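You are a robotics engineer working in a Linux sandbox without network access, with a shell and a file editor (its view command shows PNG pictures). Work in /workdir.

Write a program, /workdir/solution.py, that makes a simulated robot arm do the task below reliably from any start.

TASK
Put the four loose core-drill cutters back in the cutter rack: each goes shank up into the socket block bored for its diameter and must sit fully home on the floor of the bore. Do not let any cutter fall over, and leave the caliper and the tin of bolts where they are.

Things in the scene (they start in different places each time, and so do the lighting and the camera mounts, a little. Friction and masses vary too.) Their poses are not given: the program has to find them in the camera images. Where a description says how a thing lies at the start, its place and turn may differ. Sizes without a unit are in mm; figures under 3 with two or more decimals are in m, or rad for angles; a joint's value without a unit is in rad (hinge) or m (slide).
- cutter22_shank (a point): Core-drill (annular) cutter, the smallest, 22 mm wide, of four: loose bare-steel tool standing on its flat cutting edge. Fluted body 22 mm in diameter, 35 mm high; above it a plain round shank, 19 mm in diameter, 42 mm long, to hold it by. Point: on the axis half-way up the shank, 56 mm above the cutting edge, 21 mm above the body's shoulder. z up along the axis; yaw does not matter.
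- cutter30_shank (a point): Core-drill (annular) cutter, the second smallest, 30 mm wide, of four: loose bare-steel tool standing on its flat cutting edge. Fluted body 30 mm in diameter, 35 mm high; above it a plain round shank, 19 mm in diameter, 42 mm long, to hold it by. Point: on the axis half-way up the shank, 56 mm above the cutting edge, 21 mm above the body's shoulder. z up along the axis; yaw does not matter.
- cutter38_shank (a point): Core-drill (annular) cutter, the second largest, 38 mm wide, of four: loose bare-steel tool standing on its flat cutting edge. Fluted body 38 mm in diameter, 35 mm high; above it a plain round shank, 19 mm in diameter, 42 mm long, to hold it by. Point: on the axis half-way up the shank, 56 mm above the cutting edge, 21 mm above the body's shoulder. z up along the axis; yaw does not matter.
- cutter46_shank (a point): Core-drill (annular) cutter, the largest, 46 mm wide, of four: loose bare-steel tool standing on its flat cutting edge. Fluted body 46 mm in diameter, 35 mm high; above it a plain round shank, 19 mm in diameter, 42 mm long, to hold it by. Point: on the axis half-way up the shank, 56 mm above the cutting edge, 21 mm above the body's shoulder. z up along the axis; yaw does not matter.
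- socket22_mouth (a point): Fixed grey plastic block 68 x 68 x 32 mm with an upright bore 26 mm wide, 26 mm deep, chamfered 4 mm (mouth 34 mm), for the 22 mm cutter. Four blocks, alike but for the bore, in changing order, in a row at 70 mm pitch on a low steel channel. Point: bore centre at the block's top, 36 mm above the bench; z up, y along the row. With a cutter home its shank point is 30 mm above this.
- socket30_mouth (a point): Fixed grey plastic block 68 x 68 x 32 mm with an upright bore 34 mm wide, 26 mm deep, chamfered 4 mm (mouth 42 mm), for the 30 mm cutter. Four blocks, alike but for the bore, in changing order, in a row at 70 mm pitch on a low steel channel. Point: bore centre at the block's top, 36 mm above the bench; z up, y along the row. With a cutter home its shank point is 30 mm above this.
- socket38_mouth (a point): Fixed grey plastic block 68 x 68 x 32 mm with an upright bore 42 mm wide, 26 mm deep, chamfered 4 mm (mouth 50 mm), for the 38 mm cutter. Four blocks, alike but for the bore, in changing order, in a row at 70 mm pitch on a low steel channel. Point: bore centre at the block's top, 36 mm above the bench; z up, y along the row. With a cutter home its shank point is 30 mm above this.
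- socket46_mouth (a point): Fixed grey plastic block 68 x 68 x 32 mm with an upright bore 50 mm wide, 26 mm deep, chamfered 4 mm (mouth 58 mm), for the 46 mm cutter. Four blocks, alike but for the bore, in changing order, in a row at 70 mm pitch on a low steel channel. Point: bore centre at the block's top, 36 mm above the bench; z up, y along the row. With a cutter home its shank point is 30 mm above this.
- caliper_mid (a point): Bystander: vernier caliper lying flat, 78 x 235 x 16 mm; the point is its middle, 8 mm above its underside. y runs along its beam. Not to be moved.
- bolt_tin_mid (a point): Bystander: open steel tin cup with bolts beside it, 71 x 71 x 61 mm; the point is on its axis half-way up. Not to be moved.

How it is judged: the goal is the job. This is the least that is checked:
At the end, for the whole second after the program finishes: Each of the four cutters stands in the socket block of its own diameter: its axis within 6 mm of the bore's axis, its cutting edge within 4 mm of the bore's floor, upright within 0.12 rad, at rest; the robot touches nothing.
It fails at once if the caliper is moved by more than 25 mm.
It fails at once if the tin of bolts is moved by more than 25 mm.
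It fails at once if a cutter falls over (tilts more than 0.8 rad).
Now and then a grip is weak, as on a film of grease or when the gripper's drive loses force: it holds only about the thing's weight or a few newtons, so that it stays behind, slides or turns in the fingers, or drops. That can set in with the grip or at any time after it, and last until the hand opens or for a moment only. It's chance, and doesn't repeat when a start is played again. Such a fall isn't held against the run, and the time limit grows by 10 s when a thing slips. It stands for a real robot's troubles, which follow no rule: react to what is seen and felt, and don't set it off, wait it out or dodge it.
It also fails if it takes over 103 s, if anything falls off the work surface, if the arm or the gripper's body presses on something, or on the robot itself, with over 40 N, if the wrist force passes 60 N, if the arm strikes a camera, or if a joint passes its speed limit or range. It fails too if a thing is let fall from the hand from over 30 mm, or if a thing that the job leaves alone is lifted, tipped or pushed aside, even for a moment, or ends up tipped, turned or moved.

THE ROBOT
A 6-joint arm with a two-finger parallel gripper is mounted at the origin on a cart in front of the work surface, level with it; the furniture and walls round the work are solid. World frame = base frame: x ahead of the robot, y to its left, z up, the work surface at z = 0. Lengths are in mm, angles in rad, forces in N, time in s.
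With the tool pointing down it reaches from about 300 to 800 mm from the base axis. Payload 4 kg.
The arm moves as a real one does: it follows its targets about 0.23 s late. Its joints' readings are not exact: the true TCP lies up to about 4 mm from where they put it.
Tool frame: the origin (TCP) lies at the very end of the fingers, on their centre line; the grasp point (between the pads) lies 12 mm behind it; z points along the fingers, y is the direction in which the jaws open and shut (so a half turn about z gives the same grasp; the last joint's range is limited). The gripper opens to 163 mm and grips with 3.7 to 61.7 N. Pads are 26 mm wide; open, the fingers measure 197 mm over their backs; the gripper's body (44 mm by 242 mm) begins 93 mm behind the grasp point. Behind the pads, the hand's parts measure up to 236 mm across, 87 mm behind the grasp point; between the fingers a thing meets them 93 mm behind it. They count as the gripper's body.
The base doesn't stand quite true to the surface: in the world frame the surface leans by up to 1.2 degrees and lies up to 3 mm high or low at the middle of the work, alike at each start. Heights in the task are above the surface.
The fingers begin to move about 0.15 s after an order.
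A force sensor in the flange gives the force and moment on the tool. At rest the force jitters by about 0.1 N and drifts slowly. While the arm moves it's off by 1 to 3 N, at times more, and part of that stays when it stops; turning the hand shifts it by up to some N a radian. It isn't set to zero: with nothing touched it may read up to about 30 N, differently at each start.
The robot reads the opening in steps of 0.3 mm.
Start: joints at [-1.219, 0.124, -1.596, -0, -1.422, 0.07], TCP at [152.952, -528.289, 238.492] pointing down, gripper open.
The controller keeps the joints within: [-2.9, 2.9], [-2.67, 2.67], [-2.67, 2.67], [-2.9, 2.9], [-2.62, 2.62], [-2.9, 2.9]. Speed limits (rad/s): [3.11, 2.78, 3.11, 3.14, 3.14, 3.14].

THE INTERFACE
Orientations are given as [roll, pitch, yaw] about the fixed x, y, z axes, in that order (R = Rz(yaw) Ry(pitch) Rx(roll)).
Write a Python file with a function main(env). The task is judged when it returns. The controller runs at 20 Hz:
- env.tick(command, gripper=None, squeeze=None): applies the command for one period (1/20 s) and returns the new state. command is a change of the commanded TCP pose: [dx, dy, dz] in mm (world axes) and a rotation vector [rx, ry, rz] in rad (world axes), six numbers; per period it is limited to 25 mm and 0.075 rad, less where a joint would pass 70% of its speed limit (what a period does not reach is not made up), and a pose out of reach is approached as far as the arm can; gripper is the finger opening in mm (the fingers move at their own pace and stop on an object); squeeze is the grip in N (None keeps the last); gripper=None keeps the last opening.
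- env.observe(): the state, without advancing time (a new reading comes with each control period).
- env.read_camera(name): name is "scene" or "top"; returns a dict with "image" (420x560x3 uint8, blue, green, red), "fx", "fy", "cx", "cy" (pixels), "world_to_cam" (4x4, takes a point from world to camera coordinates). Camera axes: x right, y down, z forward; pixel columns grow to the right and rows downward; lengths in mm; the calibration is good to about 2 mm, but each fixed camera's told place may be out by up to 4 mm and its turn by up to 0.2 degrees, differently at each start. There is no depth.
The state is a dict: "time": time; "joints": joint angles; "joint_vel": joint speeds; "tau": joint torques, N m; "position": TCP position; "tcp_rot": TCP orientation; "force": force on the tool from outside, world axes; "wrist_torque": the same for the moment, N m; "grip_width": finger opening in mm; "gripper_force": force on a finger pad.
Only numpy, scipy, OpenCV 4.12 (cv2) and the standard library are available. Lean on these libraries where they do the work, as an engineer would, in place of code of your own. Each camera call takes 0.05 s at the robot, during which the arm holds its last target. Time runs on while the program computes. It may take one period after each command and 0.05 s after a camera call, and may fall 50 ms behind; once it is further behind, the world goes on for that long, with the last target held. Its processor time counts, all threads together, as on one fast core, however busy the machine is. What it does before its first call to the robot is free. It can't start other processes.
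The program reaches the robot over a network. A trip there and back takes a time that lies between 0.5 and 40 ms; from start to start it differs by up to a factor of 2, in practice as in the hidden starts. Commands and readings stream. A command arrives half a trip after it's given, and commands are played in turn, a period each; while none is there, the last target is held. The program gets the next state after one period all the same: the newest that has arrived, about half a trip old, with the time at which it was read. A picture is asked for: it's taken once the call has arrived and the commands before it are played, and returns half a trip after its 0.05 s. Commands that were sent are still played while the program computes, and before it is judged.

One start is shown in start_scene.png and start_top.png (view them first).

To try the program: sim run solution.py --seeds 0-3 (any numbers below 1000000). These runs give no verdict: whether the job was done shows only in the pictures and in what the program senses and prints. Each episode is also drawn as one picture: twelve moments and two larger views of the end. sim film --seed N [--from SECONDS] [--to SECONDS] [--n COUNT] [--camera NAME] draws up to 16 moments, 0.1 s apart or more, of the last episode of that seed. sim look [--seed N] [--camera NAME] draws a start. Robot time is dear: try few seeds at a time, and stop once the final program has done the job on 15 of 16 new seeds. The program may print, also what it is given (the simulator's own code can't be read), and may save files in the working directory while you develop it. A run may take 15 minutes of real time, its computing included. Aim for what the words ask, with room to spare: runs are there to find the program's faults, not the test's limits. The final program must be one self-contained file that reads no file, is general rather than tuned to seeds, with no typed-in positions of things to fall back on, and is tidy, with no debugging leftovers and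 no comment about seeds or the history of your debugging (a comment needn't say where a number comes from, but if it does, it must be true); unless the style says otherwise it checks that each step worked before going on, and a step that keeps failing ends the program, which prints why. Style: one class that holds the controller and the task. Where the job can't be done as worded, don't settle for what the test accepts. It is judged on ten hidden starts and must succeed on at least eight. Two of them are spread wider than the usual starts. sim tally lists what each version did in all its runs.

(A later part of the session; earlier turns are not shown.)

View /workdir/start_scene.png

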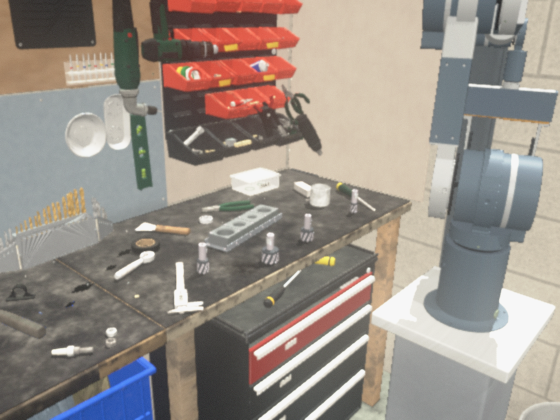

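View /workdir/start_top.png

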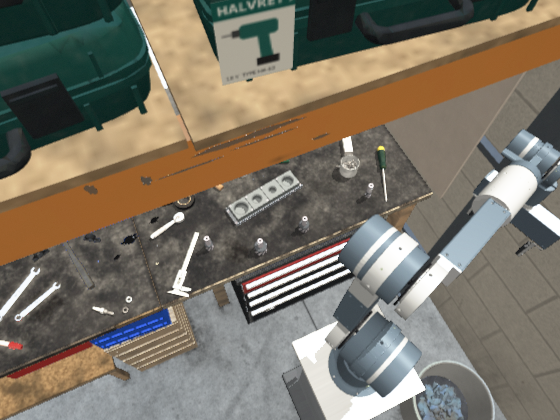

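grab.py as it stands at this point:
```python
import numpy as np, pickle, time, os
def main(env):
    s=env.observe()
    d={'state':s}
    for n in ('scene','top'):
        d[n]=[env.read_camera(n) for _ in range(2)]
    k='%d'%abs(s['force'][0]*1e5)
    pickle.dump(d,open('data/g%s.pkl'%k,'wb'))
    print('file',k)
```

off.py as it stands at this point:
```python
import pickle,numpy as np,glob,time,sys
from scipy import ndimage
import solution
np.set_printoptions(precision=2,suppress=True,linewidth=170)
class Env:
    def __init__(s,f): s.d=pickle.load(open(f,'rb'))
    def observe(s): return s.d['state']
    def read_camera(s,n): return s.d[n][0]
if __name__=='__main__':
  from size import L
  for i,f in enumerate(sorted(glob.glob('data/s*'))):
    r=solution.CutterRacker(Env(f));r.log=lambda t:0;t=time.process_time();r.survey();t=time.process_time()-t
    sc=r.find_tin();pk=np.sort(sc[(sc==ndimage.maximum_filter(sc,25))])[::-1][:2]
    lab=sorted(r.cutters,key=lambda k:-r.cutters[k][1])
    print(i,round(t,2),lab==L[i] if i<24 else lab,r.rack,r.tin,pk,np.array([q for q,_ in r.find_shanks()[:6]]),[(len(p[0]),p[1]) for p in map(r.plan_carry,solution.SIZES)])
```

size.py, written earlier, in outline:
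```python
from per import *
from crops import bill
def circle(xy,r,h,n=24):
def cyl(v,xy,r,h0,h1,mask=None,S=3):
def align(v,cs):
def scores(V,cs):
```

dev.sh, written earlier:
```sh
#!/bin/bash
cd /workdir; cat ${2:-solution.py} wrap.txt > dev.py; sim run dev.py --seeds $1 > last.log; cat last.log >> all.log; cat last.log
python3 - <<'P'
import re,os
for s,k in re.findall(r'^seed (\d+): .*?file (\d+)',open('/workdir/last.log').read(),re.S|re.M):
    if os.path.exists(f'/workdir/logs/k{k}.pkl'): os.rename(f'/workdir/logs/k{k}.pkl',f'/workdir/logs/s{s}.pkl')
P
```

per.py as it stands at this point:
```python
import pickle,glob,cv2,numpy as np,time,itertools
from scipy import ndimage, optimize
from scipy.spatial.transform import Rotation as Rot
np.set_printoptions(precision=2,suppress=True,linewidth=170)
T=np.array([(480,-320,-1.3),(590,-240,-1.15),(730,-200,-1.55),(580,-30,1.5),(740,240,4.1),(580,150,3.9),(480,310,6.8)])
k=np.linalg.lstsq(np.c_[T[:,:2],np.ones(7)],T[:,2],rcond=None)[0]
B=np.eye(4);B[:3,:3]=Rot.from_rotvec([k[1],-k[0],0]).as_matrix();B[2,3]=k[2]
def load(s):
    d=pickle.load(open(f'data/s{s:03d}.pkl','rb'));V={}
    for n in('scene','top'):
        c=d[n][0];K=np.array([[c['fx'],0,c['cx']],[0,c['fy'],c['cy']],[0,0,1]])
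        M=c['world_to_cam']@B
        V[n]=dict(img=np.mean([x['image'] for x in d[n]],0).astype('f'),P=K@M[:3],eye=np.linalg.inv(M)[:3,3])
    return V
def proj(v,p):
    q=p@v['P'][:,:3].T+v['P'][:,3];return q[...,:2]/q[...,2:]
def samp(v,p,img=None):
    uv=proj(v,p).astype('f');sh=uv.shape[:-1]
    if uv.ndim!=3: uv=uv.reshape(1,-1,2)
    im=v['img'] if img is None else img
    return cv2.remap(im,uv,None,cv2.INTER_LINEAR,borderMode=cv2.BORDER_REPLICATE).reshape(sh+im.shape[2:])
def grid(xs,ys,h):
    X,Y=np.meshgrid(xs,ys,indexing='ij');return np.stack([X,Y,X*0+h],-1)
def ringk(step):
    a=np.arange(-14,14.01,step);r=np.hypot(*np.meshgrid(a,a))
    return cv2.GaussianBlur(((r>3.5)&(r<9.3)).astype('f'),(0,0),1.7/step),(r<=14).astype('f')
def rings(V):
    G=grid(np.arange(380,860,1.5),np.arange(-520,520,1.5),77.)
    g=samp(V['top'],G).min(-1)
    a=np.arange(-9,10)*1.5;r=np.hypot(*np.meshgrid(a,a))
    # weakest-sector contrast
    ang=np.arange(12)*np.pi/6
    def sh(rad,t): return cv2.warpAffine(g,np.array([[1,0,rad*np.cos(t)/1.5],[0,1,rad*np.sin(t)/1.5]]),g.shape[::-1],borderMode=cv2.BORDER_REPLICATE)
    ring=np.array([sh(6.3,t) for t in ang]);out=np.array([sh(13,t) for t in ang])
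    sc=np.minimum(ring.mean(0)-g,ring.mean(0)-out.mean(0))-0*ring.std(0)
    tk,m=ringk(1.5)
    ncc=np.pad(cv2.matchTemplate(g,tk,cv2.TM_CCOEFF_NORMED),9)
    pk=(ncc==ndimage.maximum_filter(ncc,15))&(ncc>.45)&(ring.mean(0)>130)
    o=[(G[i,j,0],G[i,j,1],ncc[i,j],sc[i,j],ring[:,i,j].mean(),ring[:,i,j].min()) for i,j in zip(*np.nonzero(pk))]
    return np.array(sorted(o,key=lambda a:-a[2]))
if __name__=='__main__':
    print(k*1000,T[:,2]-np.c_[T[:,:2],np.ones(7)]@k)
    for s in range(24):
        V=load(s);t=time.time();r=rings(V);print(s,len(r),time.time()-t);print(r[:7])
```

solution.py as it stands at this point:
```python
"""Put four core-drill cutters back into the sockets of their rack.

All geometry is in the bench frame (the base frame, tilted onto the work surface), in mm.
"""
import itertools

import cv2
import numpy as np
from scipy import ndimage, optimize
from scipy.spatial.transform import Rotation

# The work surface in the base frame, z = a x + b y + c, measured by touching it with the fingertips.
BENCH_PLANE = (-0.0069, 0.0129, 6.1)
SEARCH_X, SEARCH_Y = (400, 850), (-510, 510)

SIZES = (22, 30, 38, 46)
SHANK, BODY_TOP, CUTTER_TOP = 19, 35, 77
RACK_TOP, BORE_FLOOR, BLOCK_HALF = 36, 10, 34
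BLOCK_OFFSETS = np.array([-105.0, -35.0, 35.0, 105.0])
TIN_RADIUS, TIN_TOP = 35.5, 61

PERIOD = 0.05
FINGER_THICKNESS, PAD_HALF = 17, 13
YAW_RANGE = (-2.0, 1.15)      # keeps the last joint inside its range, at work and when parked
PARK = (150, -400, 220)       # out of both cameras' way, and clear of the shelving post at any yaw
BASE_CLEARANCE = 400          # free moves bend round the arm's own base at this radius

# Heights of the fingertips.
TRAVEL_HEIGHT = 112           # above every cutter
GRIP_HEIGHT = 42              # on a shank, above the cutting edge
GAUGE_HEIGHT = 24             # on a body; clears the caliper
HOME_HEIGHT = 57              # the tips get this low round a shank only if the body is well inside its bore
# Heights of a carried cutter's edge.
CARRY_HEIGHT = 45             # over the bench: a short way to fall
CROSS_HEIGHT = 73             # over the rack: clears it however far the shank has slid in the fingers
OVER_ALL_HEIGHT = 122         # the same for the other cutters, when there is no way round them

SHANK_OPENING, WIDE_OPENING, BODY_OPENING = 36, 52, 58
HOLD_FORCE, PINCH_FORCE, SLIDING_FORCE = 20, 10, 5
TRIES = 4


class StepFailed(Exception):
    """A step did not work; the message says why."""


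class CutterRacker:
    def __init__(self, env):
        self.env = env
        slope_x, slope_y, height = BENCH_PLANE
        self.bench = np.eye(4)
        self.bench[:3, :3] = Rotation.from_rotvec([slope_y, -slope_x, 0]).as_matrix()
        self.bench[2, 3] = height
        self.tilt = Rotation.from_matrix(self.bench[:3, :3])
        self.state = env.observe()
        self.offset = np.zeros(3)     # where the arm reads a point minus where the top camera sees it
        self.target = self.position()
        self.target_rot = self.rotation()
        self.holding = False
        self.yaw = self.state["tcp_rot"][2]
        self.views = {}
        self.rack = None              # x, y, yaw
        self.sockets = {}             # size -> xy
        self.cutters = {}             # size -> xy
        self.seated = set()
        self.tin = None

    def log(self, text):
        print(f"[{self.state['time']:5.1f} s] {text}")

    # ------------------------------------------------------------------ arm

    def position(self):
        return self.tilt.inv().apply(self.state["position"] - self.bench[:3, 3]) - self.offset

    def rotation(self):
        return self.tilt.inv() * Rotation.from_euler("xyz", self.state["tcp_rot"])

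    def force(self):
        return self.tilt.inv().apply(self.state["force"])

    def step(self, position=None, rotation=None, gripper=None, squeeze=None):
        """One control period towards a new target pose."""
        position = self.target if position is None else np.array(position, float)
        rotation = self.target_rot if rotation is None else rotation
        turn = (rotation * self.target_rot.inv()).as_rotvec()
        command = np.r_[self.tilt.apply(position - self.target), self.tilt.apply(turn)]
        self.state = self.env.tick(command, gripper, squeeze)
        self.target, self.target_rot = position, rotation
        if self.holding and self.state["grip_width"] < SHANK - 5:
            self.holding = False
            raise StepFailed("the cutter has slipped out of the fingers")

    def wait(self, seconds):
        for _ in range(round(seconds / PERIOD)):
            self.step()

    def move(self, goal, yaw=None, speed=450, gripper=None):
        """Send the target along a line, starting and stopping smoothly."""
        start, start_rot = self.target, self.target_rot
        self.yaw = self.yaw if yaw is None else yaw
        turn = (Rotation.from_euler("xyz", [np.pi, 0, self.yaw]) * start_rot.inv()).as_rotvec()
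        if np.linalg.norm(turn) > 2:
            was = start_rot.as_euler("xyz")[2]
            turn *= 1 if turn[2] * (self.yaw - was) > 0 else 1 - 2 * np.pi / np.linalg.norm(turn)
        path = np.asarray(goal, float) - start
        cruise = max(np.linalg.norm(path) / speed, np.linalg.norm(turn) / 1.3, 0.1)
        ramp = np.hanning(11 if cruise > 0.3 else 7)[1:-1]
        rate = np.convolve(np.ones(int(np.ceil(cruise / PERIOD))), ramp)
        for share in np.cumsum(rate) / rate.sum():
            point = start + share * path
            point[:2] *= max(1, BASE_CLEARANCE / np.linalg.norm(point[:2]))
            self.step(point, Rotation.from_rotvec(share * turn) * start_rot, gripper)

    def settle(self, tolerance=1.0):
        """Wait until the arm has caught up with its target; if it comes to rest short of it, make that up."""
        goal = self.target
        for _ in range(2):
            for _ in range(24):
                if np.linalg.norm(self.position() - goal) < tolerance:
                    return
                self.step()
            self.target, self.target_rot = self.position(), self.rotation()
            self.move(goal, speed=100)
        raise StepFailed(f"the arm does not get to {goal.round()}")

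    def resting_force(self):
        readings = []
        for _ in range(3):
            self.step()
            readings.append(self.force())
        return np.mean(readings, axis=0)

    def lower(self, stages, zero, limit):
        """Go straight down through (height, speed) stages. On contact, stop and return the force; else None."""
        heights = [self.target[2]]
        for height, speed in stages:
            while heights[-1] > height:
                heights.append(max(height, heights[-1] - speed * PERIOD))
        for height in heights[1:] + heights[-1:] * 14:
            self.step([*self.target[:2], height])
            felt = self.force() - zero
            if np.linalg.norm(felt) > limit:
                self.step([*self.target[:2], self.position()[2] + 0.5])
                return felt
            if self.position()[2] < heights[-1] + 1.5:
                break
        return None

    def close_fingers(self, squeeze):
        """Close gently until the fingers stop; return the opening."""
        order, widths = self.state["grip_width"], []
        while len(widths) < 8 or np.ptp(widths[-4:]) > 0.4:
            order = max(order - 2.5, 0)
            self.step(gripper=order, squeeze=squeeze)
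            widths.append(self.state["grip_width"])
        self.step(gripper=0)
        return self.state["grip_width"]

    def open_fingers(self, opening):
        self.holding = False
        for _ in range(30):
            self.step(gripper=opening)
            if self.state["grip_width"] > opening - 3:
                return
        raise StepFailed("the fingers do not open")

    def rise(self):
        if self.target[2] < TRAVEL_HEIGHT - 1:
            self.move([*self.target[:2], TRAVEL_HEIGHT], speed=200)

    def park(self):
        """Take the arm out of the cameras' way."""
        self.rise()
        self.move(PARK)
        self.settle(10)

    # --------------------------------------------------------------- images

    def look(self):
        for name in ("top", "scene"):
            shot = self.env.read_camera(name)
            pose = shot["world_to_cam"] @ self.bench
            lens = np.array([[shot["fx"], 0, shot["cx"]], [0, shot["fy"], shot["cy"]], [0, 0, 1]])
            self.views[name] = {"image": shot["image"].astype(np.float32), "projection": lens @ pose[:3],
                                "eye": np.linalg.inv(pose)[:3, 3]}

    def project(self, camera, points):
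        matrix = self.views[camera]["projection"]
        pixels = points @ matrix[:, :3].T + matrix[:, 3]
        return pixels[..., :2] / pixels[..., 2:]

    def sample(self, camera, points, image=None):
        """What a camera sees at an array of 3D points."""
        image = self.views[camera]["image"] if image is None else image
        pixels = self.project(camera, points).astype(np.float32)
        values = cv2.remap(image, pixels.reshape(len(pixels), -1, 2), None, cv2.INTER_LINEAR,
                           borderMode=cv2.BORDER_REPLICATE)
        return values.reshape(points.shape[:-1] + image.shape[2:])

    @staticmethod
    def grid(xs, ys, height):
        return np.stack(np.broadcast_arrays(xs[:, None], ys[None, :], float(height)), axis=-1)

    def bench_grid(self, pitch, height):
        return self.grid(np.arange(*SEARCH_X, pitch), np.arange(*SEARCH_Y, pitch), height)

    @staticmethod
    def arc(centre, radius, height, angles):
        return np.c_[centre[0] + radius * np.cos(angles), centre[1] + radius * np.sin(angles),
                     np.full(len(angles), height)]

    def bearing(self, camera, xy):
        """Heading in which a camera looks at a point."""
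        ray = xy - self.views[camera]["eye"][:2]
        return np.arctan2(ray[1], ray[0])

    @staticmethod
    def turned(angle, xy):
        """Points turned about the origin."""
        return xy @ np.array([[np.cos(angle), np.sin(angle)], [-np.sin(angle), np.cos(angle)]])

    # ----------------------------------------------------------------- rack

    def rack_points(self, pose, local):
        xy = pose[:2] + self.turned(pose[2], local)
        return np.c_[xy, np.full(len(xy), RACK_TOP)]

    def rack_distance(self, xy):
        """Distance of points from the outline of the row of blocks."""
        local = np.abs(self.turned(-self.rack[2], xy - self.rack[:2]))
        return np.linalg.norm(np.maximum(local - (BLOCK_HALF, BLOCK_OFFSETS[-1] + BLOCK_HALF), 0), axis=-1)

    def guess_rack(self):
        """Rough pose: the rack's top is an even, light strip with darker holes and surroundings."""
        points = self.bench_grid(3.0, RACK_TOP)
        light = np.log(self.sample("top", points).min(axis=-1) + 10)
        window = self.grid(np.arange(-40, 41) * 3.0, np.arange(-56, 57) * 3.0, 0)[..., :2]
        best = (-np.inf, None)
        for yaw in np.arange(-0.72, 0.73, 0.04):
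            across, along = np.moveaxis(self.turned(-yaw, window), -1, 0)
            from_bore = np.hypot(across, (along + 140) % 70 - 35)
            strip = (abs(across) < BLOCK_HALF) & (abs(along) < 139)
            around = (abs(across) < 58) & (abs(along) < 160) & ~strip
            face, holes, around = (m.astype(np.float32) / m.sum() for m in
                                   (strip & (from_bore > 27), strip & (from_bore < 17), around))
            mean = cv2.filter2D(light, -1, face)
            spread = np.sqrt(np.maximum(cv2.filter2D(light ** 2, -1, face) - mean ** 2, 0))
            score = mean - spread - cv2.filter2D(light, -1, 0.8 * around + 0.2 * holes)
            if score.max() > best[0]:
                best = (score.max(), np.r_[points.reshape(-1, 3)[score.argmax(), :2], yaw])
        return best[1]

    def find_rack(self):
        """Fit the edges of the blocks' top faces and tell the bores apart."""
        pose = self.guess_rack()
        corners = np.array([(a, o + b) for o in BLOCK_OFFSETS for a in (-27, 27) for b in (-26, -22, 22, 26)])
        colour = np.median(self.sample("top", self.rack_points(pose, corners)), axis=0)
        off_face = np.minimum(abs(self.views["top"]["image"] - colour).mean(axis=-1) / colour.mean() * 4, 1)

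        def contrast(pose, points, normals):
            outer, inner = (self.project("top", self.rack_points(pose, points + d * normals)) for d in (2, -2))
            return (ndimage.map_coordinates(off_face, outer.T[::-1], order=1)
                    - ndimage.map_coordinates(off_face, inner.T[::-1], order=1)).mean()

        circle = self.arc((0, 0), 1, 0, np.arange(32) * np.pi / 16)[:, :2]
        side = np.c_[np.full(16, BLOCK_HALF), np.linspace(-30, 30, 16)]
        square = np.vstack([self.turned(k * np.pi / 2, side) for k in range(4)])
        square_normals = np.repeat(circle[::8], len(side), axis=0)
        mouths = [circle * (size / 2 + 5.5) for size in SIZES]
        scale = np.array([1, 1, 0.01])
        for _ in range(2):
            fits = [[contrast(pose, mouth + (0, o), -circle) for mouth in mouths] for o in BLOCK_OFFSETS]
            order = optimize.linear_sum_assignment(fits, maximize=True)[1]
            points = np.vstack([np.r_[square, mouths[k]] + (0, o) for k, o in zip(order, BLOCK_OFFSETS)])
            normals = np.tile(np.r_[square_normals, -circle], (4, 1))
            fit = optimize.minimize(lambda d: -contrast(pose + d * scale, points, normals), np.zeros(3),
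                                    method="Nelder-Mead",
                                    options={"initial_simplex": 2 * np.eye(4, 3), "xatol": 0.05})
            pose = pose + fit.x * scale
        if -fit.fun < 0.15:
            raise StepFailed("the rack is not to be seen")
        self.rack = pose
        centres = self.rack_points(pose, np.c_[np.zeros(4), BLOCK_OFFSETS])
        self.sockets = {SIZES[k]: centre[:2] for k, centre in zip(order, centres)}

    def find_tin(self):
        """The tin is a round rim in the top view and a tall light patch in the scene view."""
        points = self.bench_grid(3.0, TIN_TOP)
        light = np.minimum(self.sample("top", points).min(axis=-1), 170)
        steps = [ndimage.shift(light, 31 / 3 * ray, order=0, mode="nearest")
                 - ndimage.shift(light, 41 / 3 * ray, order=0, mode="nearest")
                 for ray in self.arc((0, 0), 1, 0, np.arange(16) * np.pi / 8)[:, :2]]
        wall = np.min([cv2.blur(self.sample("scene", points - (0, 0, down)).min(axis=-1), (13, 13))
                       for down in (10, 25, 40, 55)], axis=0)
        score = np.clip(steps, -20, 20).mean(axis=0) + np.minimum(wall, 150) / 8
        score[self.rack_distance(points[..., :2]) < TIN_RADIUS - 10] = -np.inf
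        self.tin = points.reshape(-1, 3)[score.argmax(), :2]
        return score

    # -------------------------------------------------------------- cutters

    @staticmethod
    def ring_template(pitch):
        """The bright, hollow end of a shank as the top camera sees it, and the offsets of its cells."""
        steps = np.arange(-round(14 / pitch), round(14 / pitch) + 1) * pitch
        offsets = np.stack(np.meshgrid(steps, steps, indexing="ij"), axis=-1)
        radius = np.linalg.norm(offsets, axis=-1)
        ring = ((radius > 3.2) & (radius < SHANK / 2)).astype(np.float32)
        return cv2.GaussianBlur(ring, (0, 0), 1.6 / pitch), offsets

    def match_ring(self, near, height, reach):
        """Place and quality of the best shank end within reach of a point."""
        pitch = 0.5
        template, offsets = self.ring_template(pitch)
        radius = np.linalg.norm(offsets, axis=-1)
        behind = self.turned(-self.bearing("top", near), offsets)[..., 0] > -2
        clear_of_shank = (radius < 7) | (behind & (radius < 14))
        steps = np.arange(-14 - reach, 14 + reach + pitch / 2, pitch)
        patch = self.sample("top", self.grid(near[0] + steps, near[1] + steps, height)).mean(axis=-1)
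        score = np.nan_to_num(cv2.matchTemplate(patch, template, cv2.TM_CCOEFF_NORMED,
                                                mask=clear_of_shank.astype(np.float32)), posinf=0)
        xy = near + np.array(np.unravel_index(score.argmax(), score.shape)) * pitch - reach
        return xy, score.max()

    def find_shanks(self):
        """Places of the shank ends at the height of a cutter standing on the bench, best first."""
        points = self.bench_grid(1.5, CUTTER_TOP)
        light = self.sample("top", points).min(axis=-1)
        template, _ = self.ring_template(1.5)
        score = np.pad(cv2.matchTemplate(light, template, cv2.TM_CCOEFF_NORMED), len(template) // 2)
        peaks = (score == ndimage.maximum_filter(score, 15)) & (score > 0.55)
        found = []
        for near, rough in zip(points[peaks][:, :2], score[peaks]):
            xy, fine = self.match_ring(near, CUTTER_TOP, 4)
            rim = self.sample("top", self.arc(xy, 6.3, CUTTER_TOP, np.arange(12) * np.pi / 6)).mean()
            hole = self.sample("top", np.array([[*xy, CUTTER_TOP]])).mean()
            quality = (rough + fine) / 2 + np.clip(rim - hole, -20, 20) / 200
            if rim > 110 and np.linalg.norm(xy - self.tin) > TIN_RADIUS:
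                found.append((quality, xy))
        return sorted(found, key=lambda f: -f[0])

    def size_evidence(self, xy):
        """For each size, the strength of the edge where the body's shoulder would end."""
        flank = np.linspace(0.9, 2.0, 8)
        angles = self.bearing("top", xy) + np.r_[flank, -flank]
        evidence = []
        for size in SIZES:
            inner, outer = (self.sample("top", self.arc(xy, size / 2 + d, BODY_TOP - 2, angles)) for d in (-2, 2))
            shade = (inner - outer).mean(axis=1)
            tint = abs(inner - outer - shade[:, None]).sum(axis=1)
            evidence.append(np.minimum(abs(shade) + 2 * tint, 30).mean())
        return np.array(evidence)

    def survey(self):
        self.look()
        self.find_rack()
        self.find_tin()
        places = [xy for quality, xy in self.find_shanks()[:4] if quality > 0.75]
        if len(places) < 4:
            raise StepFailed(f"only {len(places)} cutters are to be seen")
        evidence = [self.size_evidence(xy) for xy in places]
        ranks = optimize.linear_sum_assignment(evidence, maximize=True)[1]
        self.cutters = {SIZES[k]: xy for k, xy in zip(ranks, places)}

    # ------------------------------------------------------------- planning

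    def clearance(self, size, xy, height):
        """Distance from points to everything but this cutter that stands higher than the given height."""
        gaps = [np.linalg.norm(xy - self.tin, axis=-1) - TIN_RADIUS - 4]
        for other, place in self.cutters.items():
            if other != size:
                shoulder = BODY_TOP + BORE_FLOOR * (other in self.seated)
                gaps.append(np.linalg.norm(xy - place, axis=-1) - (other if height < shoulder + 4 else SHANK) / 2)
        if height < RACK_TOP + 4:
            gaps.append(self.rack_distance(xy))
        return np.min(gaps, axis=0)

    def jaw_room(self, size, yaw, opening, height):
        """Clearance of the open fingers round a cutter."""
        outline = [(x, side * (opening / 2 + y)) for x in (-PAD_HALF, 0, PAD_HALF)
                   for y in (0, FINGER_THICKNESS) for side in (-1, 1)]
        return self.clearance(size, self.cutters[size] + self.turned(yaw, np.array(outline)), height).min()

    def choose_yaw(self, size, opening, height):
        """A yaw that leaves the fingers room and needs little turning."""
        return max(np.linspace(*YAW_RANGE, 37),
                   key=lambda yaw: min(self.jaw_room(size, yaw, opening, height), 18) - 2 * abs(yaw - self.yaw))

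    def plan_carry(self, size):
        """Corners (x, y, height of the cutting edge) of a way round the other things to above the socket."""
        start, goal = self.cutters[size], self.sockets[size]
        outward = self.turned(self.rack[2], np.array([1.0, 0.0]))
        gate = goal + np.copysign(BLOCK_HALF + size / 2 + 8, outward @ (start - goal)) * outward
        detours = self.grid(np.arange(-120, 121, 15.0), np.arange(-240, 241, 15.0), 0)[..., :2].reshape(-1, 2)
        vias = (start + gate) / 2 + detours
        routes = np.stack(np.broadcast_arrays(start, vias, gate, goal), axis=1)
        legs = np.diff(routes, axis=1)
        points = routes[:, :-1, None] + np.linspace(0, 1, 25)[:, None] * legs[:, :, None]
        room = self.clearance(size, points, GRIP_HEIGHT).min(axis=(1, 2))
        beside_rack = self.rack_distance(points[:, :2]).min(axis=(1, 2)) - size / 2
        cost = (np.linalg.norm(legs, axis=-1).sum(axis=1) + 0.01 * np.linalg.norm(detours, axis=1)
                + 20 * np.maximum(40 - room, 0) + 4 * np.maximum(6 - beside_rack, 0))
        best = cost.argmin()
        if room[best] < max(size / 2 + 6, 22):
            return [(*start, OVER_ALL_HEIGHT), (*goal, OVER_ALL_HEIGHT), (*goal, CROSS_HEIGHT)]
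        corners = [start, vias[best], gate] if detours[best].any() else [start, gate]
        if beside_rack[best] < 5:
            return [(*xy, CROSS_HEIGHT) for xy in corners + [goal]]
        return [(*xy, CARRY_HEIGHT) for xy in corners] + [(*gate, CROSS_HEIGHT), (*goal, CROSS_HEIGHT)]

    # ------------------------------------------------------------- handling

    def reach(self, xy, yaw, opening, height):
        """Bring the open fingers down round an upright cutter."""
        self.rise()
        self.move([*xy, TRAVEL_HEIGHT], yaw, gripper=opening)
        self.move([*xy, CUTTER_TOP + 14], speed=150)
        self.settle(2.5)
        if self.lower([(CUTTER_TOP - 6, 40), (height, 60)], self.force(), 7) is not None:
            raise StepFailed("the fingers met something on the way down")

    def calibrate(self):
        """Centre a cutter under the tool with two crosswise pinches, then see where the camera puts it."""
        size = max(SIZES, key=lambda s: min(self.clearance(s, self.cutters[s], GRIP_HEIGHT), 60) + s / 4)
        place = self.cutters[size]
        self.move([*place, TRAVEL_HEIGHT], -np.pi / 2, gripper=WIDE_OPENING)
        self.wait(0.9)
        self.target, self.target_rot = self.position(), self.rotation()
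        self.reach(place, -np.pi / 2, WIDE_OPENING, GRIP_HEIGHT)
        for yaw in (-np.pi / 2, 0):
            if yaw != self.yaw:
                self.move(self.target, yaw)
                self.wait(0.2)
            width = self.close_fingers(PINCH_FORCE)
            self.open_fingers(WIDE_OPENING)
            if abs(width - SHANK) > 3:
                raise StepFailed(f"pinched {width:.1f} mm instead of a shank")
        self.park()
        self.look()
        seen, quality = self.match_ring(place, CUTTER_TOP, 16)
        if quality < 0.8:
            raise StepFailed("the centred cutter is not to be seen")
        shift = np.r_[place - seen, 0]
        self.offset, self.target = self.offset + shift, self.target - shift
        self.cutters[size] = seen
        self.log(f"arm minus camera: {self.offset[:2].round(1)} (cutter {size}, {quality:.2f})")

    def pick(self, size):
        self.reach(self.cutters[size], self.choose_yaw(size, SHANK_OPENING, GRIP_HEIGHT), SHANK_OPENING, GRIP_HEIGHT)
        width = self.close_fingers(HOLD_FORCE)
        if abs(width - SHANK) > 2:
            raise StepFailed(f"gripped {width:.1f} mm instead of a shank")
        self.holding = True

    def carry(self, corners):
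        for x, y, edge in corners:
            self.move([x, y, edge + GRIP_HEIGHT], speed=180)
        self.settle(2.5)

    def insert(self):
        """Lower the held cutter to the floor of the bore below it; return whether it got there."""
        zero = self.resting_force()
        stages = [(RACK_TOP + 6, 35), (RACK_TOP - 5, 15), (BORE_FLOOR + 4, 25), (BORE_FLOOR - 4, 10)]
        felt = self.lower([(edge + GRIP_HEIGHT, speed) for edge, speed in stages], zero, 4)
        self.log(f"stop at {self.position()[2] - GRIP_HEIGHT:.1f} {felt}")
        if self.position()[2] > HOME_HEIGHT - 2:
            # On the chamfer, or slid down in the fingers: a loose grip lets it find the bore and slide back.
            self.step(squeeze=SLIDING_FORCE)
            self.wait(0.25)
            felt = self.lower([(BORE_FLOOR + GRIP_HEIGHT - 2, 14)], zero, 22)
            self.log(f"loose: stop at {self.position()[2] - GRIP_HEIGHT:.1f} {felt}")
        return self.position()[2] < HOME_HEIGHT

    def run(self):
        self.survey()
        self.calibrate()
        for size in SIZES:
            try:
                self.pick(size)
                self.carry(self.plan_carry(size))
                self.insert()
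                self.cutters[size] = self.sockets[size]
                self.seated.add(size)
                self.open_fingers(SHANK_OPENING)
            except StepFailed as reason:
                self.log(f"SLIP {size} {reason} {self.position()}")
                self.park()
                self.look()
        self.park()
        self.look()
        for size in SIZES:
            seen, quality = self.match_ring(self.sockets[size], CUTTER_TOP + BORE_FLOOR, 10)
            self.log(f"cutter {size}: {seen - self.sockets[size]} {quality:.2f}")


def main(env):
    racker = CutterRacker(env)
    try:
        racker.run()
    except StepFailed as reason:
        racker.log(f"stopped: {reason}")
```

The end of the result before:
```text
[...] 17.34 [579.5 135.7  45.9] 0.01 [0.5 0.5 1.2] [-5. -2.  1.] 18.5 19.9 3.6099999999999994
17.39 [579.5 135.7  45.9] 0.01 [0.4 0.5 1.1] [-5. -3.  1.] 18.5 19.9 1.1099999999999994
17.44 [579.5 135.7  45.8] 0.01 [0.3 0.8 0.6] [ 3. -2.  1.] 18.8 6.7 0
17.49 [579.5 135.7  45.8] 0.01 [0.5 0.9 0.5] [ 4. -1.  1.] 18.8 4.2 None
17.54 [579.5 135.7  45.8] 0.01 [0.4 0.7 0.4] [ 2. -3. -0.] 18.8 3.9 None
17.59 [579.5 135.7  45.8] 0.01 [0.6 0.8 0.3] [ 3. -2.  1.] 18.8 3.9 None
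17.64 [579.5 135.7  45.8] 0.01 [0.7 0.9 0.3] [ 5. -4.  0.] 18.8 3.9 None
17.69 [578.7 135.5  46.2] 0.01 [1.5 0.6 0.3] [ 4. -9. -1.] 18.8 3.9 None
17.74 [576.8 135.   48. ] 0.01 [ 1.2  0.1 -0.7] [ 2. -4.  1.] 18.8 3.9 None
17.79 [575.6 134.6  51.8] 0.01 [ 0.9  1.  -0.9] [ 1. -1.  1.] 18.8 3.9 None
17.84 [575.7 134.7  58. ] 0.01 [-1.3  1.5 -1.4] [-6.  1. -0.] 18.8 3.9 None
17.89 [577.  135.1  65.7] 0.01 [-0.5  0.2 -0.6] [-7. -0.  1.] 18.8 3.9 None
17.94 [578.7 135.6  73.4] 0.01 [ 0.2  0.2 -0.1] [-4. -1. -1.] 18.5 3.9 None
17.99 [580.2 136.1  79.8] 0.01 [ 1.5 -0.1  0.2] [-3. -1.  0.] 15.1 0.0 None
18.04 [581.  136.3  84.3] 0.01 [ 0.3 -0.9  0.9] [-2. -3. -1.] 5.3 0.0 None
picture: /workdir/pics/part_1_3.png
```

```bash
cd /workdir; python3 - <<'E'
s=open('solution.py').read()
a=s.index('        width = self.close_fingers(HOLD_FORCE)');b=s.index('    def carry(')
s=s[:a]+'''        for _ in range(TRIES):
            width = self.close_fingers(HOLD_FORCE)
            if abs(width - SHANK) > 2:
                raise StepFailed(f"gripped {width:.1f} mm instead of a shank")
            if self.state["gripper_force"] > 0.85 * HOLD_FORCE:
                self.holding = True
                return
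            self.log(f"weak grip ({self.state['gripper_force']:.1f} N), gripping again")
            self.open_fingers(SHANK_OPENING)
        raise StepFailed("the grip stays weak")

'''+s[b:]
s=s.replace("HOLD_FORCE, PINCH_FORCE, SLIDING_FORCE = 20, 10, 5","HOLD_FORCE, PINCH_FORCE, SLIDING_FORCE = 15, 10, 5")
s=s.replace("while len(widths) < 8 or np.ptp(widths[-4:]) > 0.4:","while len(widths) < 8 or np.ptp(widths[-5:]) > 0.7:")
s=s.replace("self.step(gripper=opening)\n","self.step(gripper=opening, squeeze=HOLD_FORCE)\n")
e=open('exp.py').read();open('solution.py','w').write(s)
open('exp.py','w').write(s+e[e.index('\nclass Exp'):])
E
./dev.sh 3 exp.py
```

```text
seed 3: ran (95.87 s, 0.59 s of it while the program computed)
  peaks (forces smoothed over 0.04 s; joint_speed as a share of its limit): {'wrist_N': 10.93, 'joint_speed': 0.4}
  printed:
    file 297711
    [ 12.8 s] arm minus camera: [1.5 0.5] (cutter 38, 0.93)
    [ 23.4 s] 22 (0, 1.7) [ 0.2  1.7 28.1] [ 0.3  0.2 -0.5  0.2  0.2 -0.3]
    [ 26.5 s] 22 (0, 2.5) [ 0.1  2.6 28.1] [ -0.1  -1.4   0.  -27.6  -0.    0.2]
    [ 29.1 s] 22 (0, 3.3) [ 0.5  3.5 35.5] [ -0.3  -0.8   9.2 -23.4  18.7   1.6]
    [ 31.6 s] 22 (0, 5) [ 0.5  5.2 35.7] [ -0.9  -1.7  11.7 -32.3  25.5   0.9]
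    [ 34.6 s] 22 (0, -1.7) [ 0.2 -1.6 28.1] [ 0.2  0.8 -0.1 23.5  1.6 -0.4]
    [ 37.3 s] 22 (0, -2.5) [ 0.6 -2.3 35.6] [-0.1  1.   8.  20.5 20.2  0.1]
    [ 39.8 s] 22 (0, -3.3) [ 0.6 -3.1 35.8] [-1.1  1.5 11.2 22.6 27.5 -1.1]
    [ 42.2 s] 22 (0, -5) [ 0.6 -4.7 35.9] [-1.9  1.  12.7 23.  32.  -0.9]
    [ 44.5 s] 22 (3, 0) [ 3.4  0.1 35.6] [-1.8  0.5  9.9  1.5 40.   0.3]
    [ 47.0 s] 22 (-3, 0) [-2.3  0.1 35.7] [ 0.2 -0.3  9.  -3.4  4.5  0.4]
    [ 49.5 s] 22 (-5, 0) [-4.2  0.3 35.8] [ 0.1 -1.1  9.8 -2.8  9.1 -0.5]
    [ 53.0 s] stop at 9.9 [0.2 0.5 5.9]
    [ 64.2 s] 46 (0, 1.7) [ 0.2  1.9 28.1] [ 0.3 -0.2 -1.1  0.3 -0.   0.8]
    [ 67.3 s] 46 (0, 2.5) [ 0.2  2.7 28.1] [-0.5 -0.2  0.  -0.4 -0.1 -0.1]
    [ 70.0 s] 46 (0, 3.3) [ 0.5  3.5 35.7] [ -1.2  -1.4  10.4 -30.5  31.1   3.4]
    [ 72.4 s] 46 (0, 5) [ 0.4  4.9 35.8] [-2.1 -1.  12.1  1.3 45.7  3. ]
    [ 75.5 s] 46 (0, -1.7) [ 0.1 -1.5 28.1] [ 0.4  1.9  0.8 50.7  1.6 -0.3]
    [ 78.1 s] 46 (0, -2.5) [ 0.5 -2.3 35.8] [-2.1  1.2 10.2 21.2 33.8 -2.6]
    [ 80.6 s] 46 (0, -3.3) [ 0.5 -3.2 35.9] [-2.   1.2 10.8 14.5 38.  -2.1]
    [ 83.1 s] 46 (0, -5) [ 0.5 -4.9 35.9] [-1.9  1.1 11.4 10.2 41.3 -2.4]
    [ 85.4 s] 46 (3, 0) [ 3.5  0.1 35.7] [-2.8 -0.  10.3 -1.1 35.8  0.1]
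    [ 87.8 s] 46 (-3, 0) [-2.2  0.1 35.5] [ 1.   0.3  7.7  8.3 -6.2 -0.4]
    [ 90.3 s] 46 (-5, 0) [-4.2  0.3 35.7] [ 0.5  1.5  9.  15.4  1.4 -0.1]
    [ 93.7 s] stop at 10.0 [-1.3  1.   6.6]
seed 3 drawn, picture: /workdir/pics/film_42_3.png
1 run
```

```bash
cd /workdir; sim run grab.py --seeds 24-55 > grab.log; python3 - <<'E'
import re,os
t=open('/workdir/grab.log').read()
for s,k in re.findall(r'seed (\d+):.*?file (\d+)',t,re.S):
    os.rename(f'/workdir/data/g{k}.pkl',f'/workdir/data/s{int(s):03d}.pkl')
E
cat > seat.py <<'E'
from off import *
import cv2
S=solution
def feats(r,xy0,h):
    t,o=r.ring_template(.5);rad=np.linalg.norm(o,axis=-1)
    xy,q=r.match_ring(xy0,h,4)
    rim=r.sample('top',r.arc(xy,6.3,h,np.arange(12)*np.pi/6)).mean(-1);hole=r.sample('top',np.array([[*xy,h]])).mean()
    return q,rim.mean(),rim.mean()-hole
for s in (1,2,3,4,5,6,7):
    log,pics=pickle.load(open(f'logs/s{s}.pkl','rb'))
    e=Env(f'data/s{s:03d}.pkl');r=S.CutterRacker(e);r.log=lambda t:0;r.survey()
    a=[feats(r,r.sockets[k],87.) for k in S.SIZES];I0=r.views['top']['image'];J0=r.views['scene']['image']
    e.d={p[1]:[p[2]] for p in pics};r.look()
    b=[feats(r,r.sockets[k],87.) for k in S.SIZES]
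    D=np.abs(r.views['top']['image']-I0).mean(-1);D2=np.abs(r.views['scene']['image']-J0).mean(-1)
    for k,x,y in zip(S.SIZES,a,b):
        c=r.sockets[k];ax=lambda hs:np.array([[*c,h] for h in hs])
        print(s,k,np.array(x),np.array(y),r.sample('top',ax([45,55,65,75,85.]),cv2.blur(D,(3,3))),r.sample('scene',ax([45,55,65,75,85.]),cv2.blur(D2,(3,3))))
for i,f in enumerate(sorted(glob.glob('data/s*'))):
    if i<24: continue
    r=S.CutterRacker(Env(f));r.log=lambda t:0;r.survey()
    from size import margin
    ev=np.array([r.size_evidence(r.cutters[k]) for k in S.SIZES])
    print(i,r.rack,r.tin,np.array([q for q,_ in r.find_shanks()[:6]]),round(margin(ev,S.SIZES),1))
E
python3 seat.py
cat > ov.py <<'E'
from off import *
import cv2
S=solution;T=[]
for f in sorted(glob.glob('data/s*'))[int(sys.argv[1]):int(sys.argv[2])]:
    r=S.CutterRacker(Env(f));r.log=lambda t:0;r.survey()
    o=np.clip(r.sample('top',r.grid(np.arange(800,420,-1.7),np.arange(400,-440,-1.7),36))*1.25,0,255).astype('u1')
    px=lambda xy:(int((400-xy[1])/1.7),int((800-xy[0])/1.7))
    for k in S.SIZES:
        p=px(r.cutters[k]);cv2.putText(o,str(k),(p[0]-34,p[1]+5),0,.4,(0,255,0));p=px(r.sockets[k]);cv2.putText(o,str(k),(p[0]-8,p[1]-22),0,.4,(0,255,255));cv2.circle(o,p,1,(0,0,255))
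    cv2.circle(o,px(r.tin),21,(0,0,255));cv2.putText(o,f[6:9],(4,15),0,.5,(255,255,0));T.append(o)
cv2.imwrite('z.png',np.vstack([np.hstack(T[i:i+4]) for i in range(0,len(T),4)]))
E
python3 ov.py 24 56
```

View /workdir/z.png

```text
1 22 [  0.8  183.97  -1.61] [  0.79 205.84  25.85] [20.43 26.81 33.7  33.79 26.96] [ 31.11  84.06 101.63 103.31 101.08]
1 30 [  0.53 182.16  -4.22] [  0.69 210.48  70.31] [32.51 27.82 21.07 24.43 31.24] [ 33.31  13.81  79.45 112.64 112.74]
1 38 [  0.6  180.27  -5.46] [  0.73 208.25  68.09] [39.15 31.33 39.08 43.08 34.19] [ 37.88  22.98  73.37  97.58 119.56]
1 46 [  0.44 158.53 -17.14] [  0.73 207.87 106.24] [53.48 31.   35.15 50.64 54.69] [25.87 30.71 41.35 55.81 91.27]
2 22 [  0.53 177.35  -3.91] [  0.86 219.87  51.18] [40.37 42.08 39.88 40.81 47.35] [ 70.57 129.46 132.95 137.72  18.66]
2 30 [  0.52 177.23  -3.63] [  0.87 219.77  96.2 ] [38.11 41.32 41.24 39.27 50.46] [ 72.86 127.97 130.69 140.63  18.21]
2 38 [  0.51 170.8   -9.38] [  0.86 223.83  69.86] [39.17 37.22 48.15 46.52 50.92] [ 72.97 114.81 107.   133.47  25.54]
2 46 [  0.53 174.33  -7.  ] [  0.88 225.24  73.66] [31.32 30.53 42.17 48.87 55.05] [77.45 85.77 18.07 24.91  4.33]
3 22 [  0.52 201.53  -3.41] [  0.52 199.53  -3.14] [1.59 2.   2.21 1.96 1.71] [17.39 21.28 15.57 10.96 10.  ]
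3 30 [  0.69 200.96  -2.36] [  0.7  198.98  -2.27] [1.6  1.93 2.23 2.16 1.87] [19.4  17.52 11.81 13.55 13.95]
3 38 [  0.46 178.72 -15.35] [  0.46 176.69 -15.88] [1.92 1.43 1.5  2.06 2.19] [18.59 21.31 15.71 12.22 12.64]
3 46 [  0.46 179.05 -18.99] [  0.46 176.9  -19.49] [2.52 2.23 1.89 1.74 1.83] [19.43 22.5  15.35 12.38 11.79]
4 22 [  0.54 184.79  -5.55] [  0.71 225.17  87.91] [30.18 31.   29.06 35.34 49.41] [ 42.56  33.55 120.   103.56  61.42]
4 30 [  0.55 185.62  -4.59] [  0.61 204.96  -2.39] [91.54 95.33 55.11 30.75 10.99] [29.57 70.33 90.7  10.9  10.23]
4 38 [  0.48 170.68 -20.32] [  0.48 175.64 -20.36] [3.73 2.84 3.14 4.29 5.03] [16.47 15.18 10.12  7.82  8.61]
4 46 [  0.36 151.74 -21.28] [  0.46 159.64 -11.7 ] [61.52 40.24 29.44 22.29 15.71] [50.72 30.88 42.86 12.48  7.36]
5 22 [  0.52 216.6   -5.94] [  0.78 237.78  83.17] [33.01 47.24 49.67 34.71 34.26] [64.64 42.4  26.05 45.94 97.88]
5 30 [  0.53 212.03  -9.73] [  0.73 232.06  92.27] [38.94 28.97 30.74 28.66 31.47] [56.01 33.52 26.07 25.45 67.74]
5 38 [  0.52 209.08 -12.12] [  0.73 233.45  37.88] [61.68 28.93 27.48 30.73 33.48] [58.16 23.54 15.7  27.61 58.96]
5 46 [  0.41 176.86 -25.  ] [  0.82 235.28  94.38] [97.37 58.91 57.3  75.14 66.15] [ 48.6   31.51  31.74  27.83 101.44]
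6 22 [  0.55 187.47  -5.75] [  0.81 215.49  46.89] [19.29 27.87 39.64 38.59 42.64] [ 30.82  32.61 104.41 114.85 118.98]
6 30 [  0.48 185.75 -10.11] [  0.82 215.27  34.54] [25.17 18.45 19.79 22.92 29.62] [ 28.83  33.2   99.93 125.67 147.59]
6 38 [  0.49 172.24 -15.88] [  0.82 214.1   45.56] [32.65 20.13 26.71 33.23 38.6 ] [ 24.61  38.14 108.06  94.96 128.04]
6 46 [  0.61 175.23 -10.46] [  0.81 212.12  60.69] [42.62 22.37 27.95 36.08 44.53] [ 24.    54.11  86.01  92.2  105.44]
7 22 [  0.54 176.71  -3.87] [  0.54 172.87  -3.85] [1.53 2.4  3.3  3.77 3.75] [11.57  9.81  9.52  7.74  7.01]
7 30 [  0.5  166.88 -13.24] [  0.5  163.72 -13.45] [2.09 2.23 2.66 3.27 3.29] [11.99  8.78  8.19  8.28  7.52]
7 38 [  0.46 147.13  -3.7 ] [  0.46 144.58  -3.54] [2.79 1.65 1.79 2.91 3.05] [12.17  9.27 10.2  11.38  9.69]
7 46 [  0.38 134.73 -18.6 ] [  0.38 131.7  -19.14] [3.26 2.39 1.91 2.4  3.03] [11.84  7.42  7.95  6.4   7.3 ]
24 [660.72 -84.02   0.01] [ 655. -321.] [1.06 1.04 1.04 1.04 0.73 0.7 ] 9.2
25 [686.8  -75.39  -0.05] [ 577. -285.] [1.06 1.02 1.01 1.01 0.75 0.72] 22.1
26 [ 524.77 -152.9     0.09] [ 613. -366.] [1.05 1.05 1.03 1.01 0.71 0.68] 21.8
27 [637.5  -80.39  -0.07] [ 499. -222.] [1.06 1.05 1.04 1.03 0.69 0.67] 20.3
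28 [646.48  99.35  -0.18] [ 628. -351.] [1.05 1.04 1.03 1.03 0.8  0.77] 26.7
29 [677.17  60.05  -0.09] [ 616. -303.] [1.04 1.03 1.03 1.01 0.7  0.68] 25.1
30 [650.77 -16.2    0.04] [ 637. -354.] [1.05 1.04 1.03 1.03 0.71 0.7 ] 19.7
31 [702.55  -8.23  -0.01] [ 586. -357.] [1.06 1.05 1.04 1.   0.74 0.74] 4.8
32 [650.43  23.81  -0.07] [ 646. -282.] [1.06 1.05 1.05 1.04 0.74 0.72] 14.7
33 [ 654.86 -114.67   -0.1 ] [ 646. -369.] [1.05 1.05 1.02 1.02 0.72 0.71] 20.3
34 [704.75  33.24   0.06] [ 646. -309.] [1.06 1.06 1.05 1.03 0.7  0.7 ] 20.9
35 [686.26 -14.73   0.18] [ 628. -297.] [1.04 1.04 1.02 1.02 0.72 0.7 ] 19.3
36 [563.82 -43.38  -0.04] [ 628. -336.] [1.05 1.04 1.02 1.01 0.72 0.7 ] 21.4
37 [637.76 -37.75   0.08] [ 574. -327.] [1.07 1.06 1.05 1.04 0.7  0.69] 25.9
38 [677.19 -48.82   0.05] [ 643. -306.] [1.07 1.06 1.06 1.05 0.73 0.72] 24.4
39 [686.78  25.15  -0.08] [ 637. -318.] [1.04 1.03 1.02 1.   0.72 0.69] 19.7
40 [668.11  11.48  -0.18] [ 610. -369.] [1.06 1.06 1.04 1.04 0.8  0.71] 23.4
41 [684.26  27.14   0.13] [ 685. -264.] [1.03 1.02 1.01 1.   0.73 0.71] 27.7
42 [680.86  13.3    0.08] [ 616. -372.] [1.04 1.04 1.02 1.02 0.71 0.71] 15.3
43 [671.39  11.94   0.14] [ 628. -321.] [1.06 1.05 1.05 1.05 0.72 0.71] 25.1
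44 [ 550.75 -133.46    0.19] [ 631. -342.] [1.04 1.03 1.03 1.03 0.69 0.67] 20.9
45 [628.93  87.84   0.13] [ 631. -336.] [1.01 0.99 0.98 0.96 0.72 0.7 ] 18.9
46 [ 673.07 -128.74    0.05] [ 637. -354.] [1.06 1.05 1.05 1.04 0.74 0.71] 24.0
47 [663.99 120.14  -0.16] [ 634. -342.] [1.05 1.05 1.04 1.04 0.68 0.67] 26.6
48 [657.36  79.71   0.08] [ 574. -336.] [1.05 1.05 1.04 1.03 0.72 0.72] 12.5
49 [655.61   1.24   0.04] [ 652. -309.] [1.06 1.05 1.04 1.03 0.73 0.71] 27.8
50 [662.37   9.36   0.19] [ 643. -309.] [1.02 1.   1.   0.99 0.68 0.67] 8.9
51 [673.1  -44.52  -0.11] [ 574. -315.] [1.05 1.05 1.04 1.02 0.72 0.71] 20.3
52 [ 667.43 -109.53   -0.19] [ 643. -324.] [0.98 0.96 0.9  0.88 0.7  0.69] 1.5
53 [622.24 -55.05   0.18] [ 583. -345.] [1.04 1.04 1.03 1.03 0.7  0.7 ] 22.7
54 [628.55  -7.86   0.03] [ 655. -282.] [1.05 1.04 1.04 1.03 0.71 0.71] 23.5
55 [669.27  22.43  -0.11] [ 589. -264.] [1.05 1.05 1.04 1.03 0.77 0.7 ] 20.8
```

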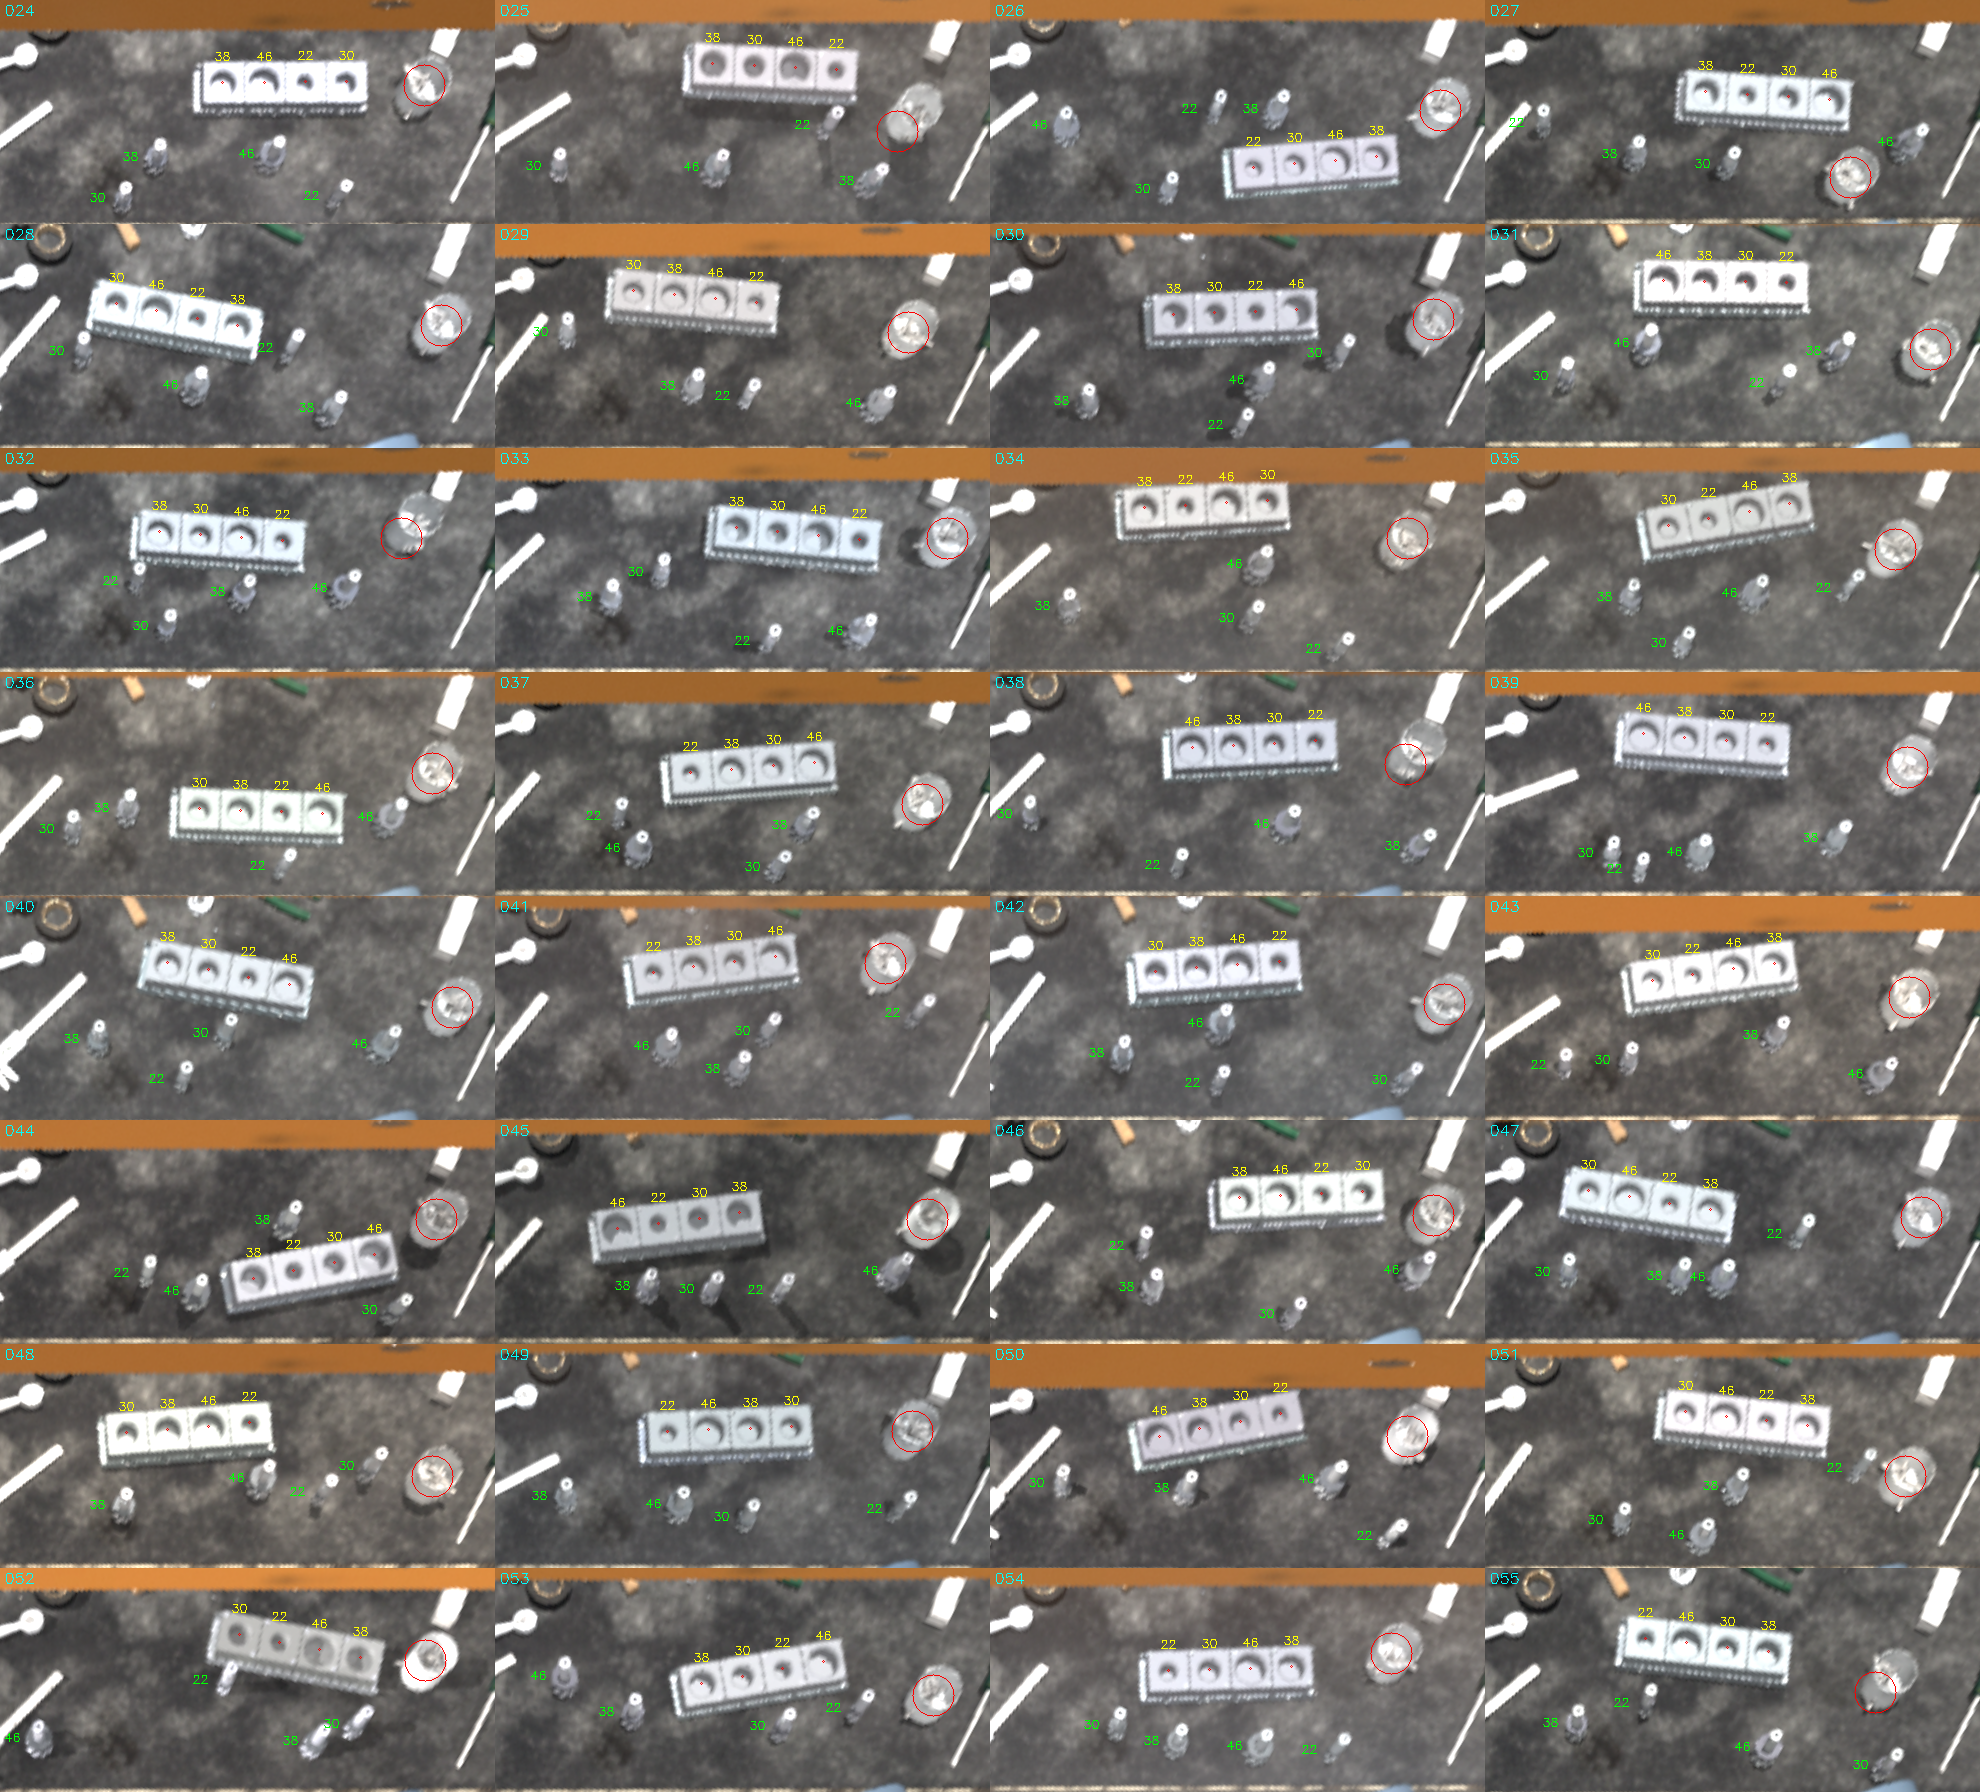

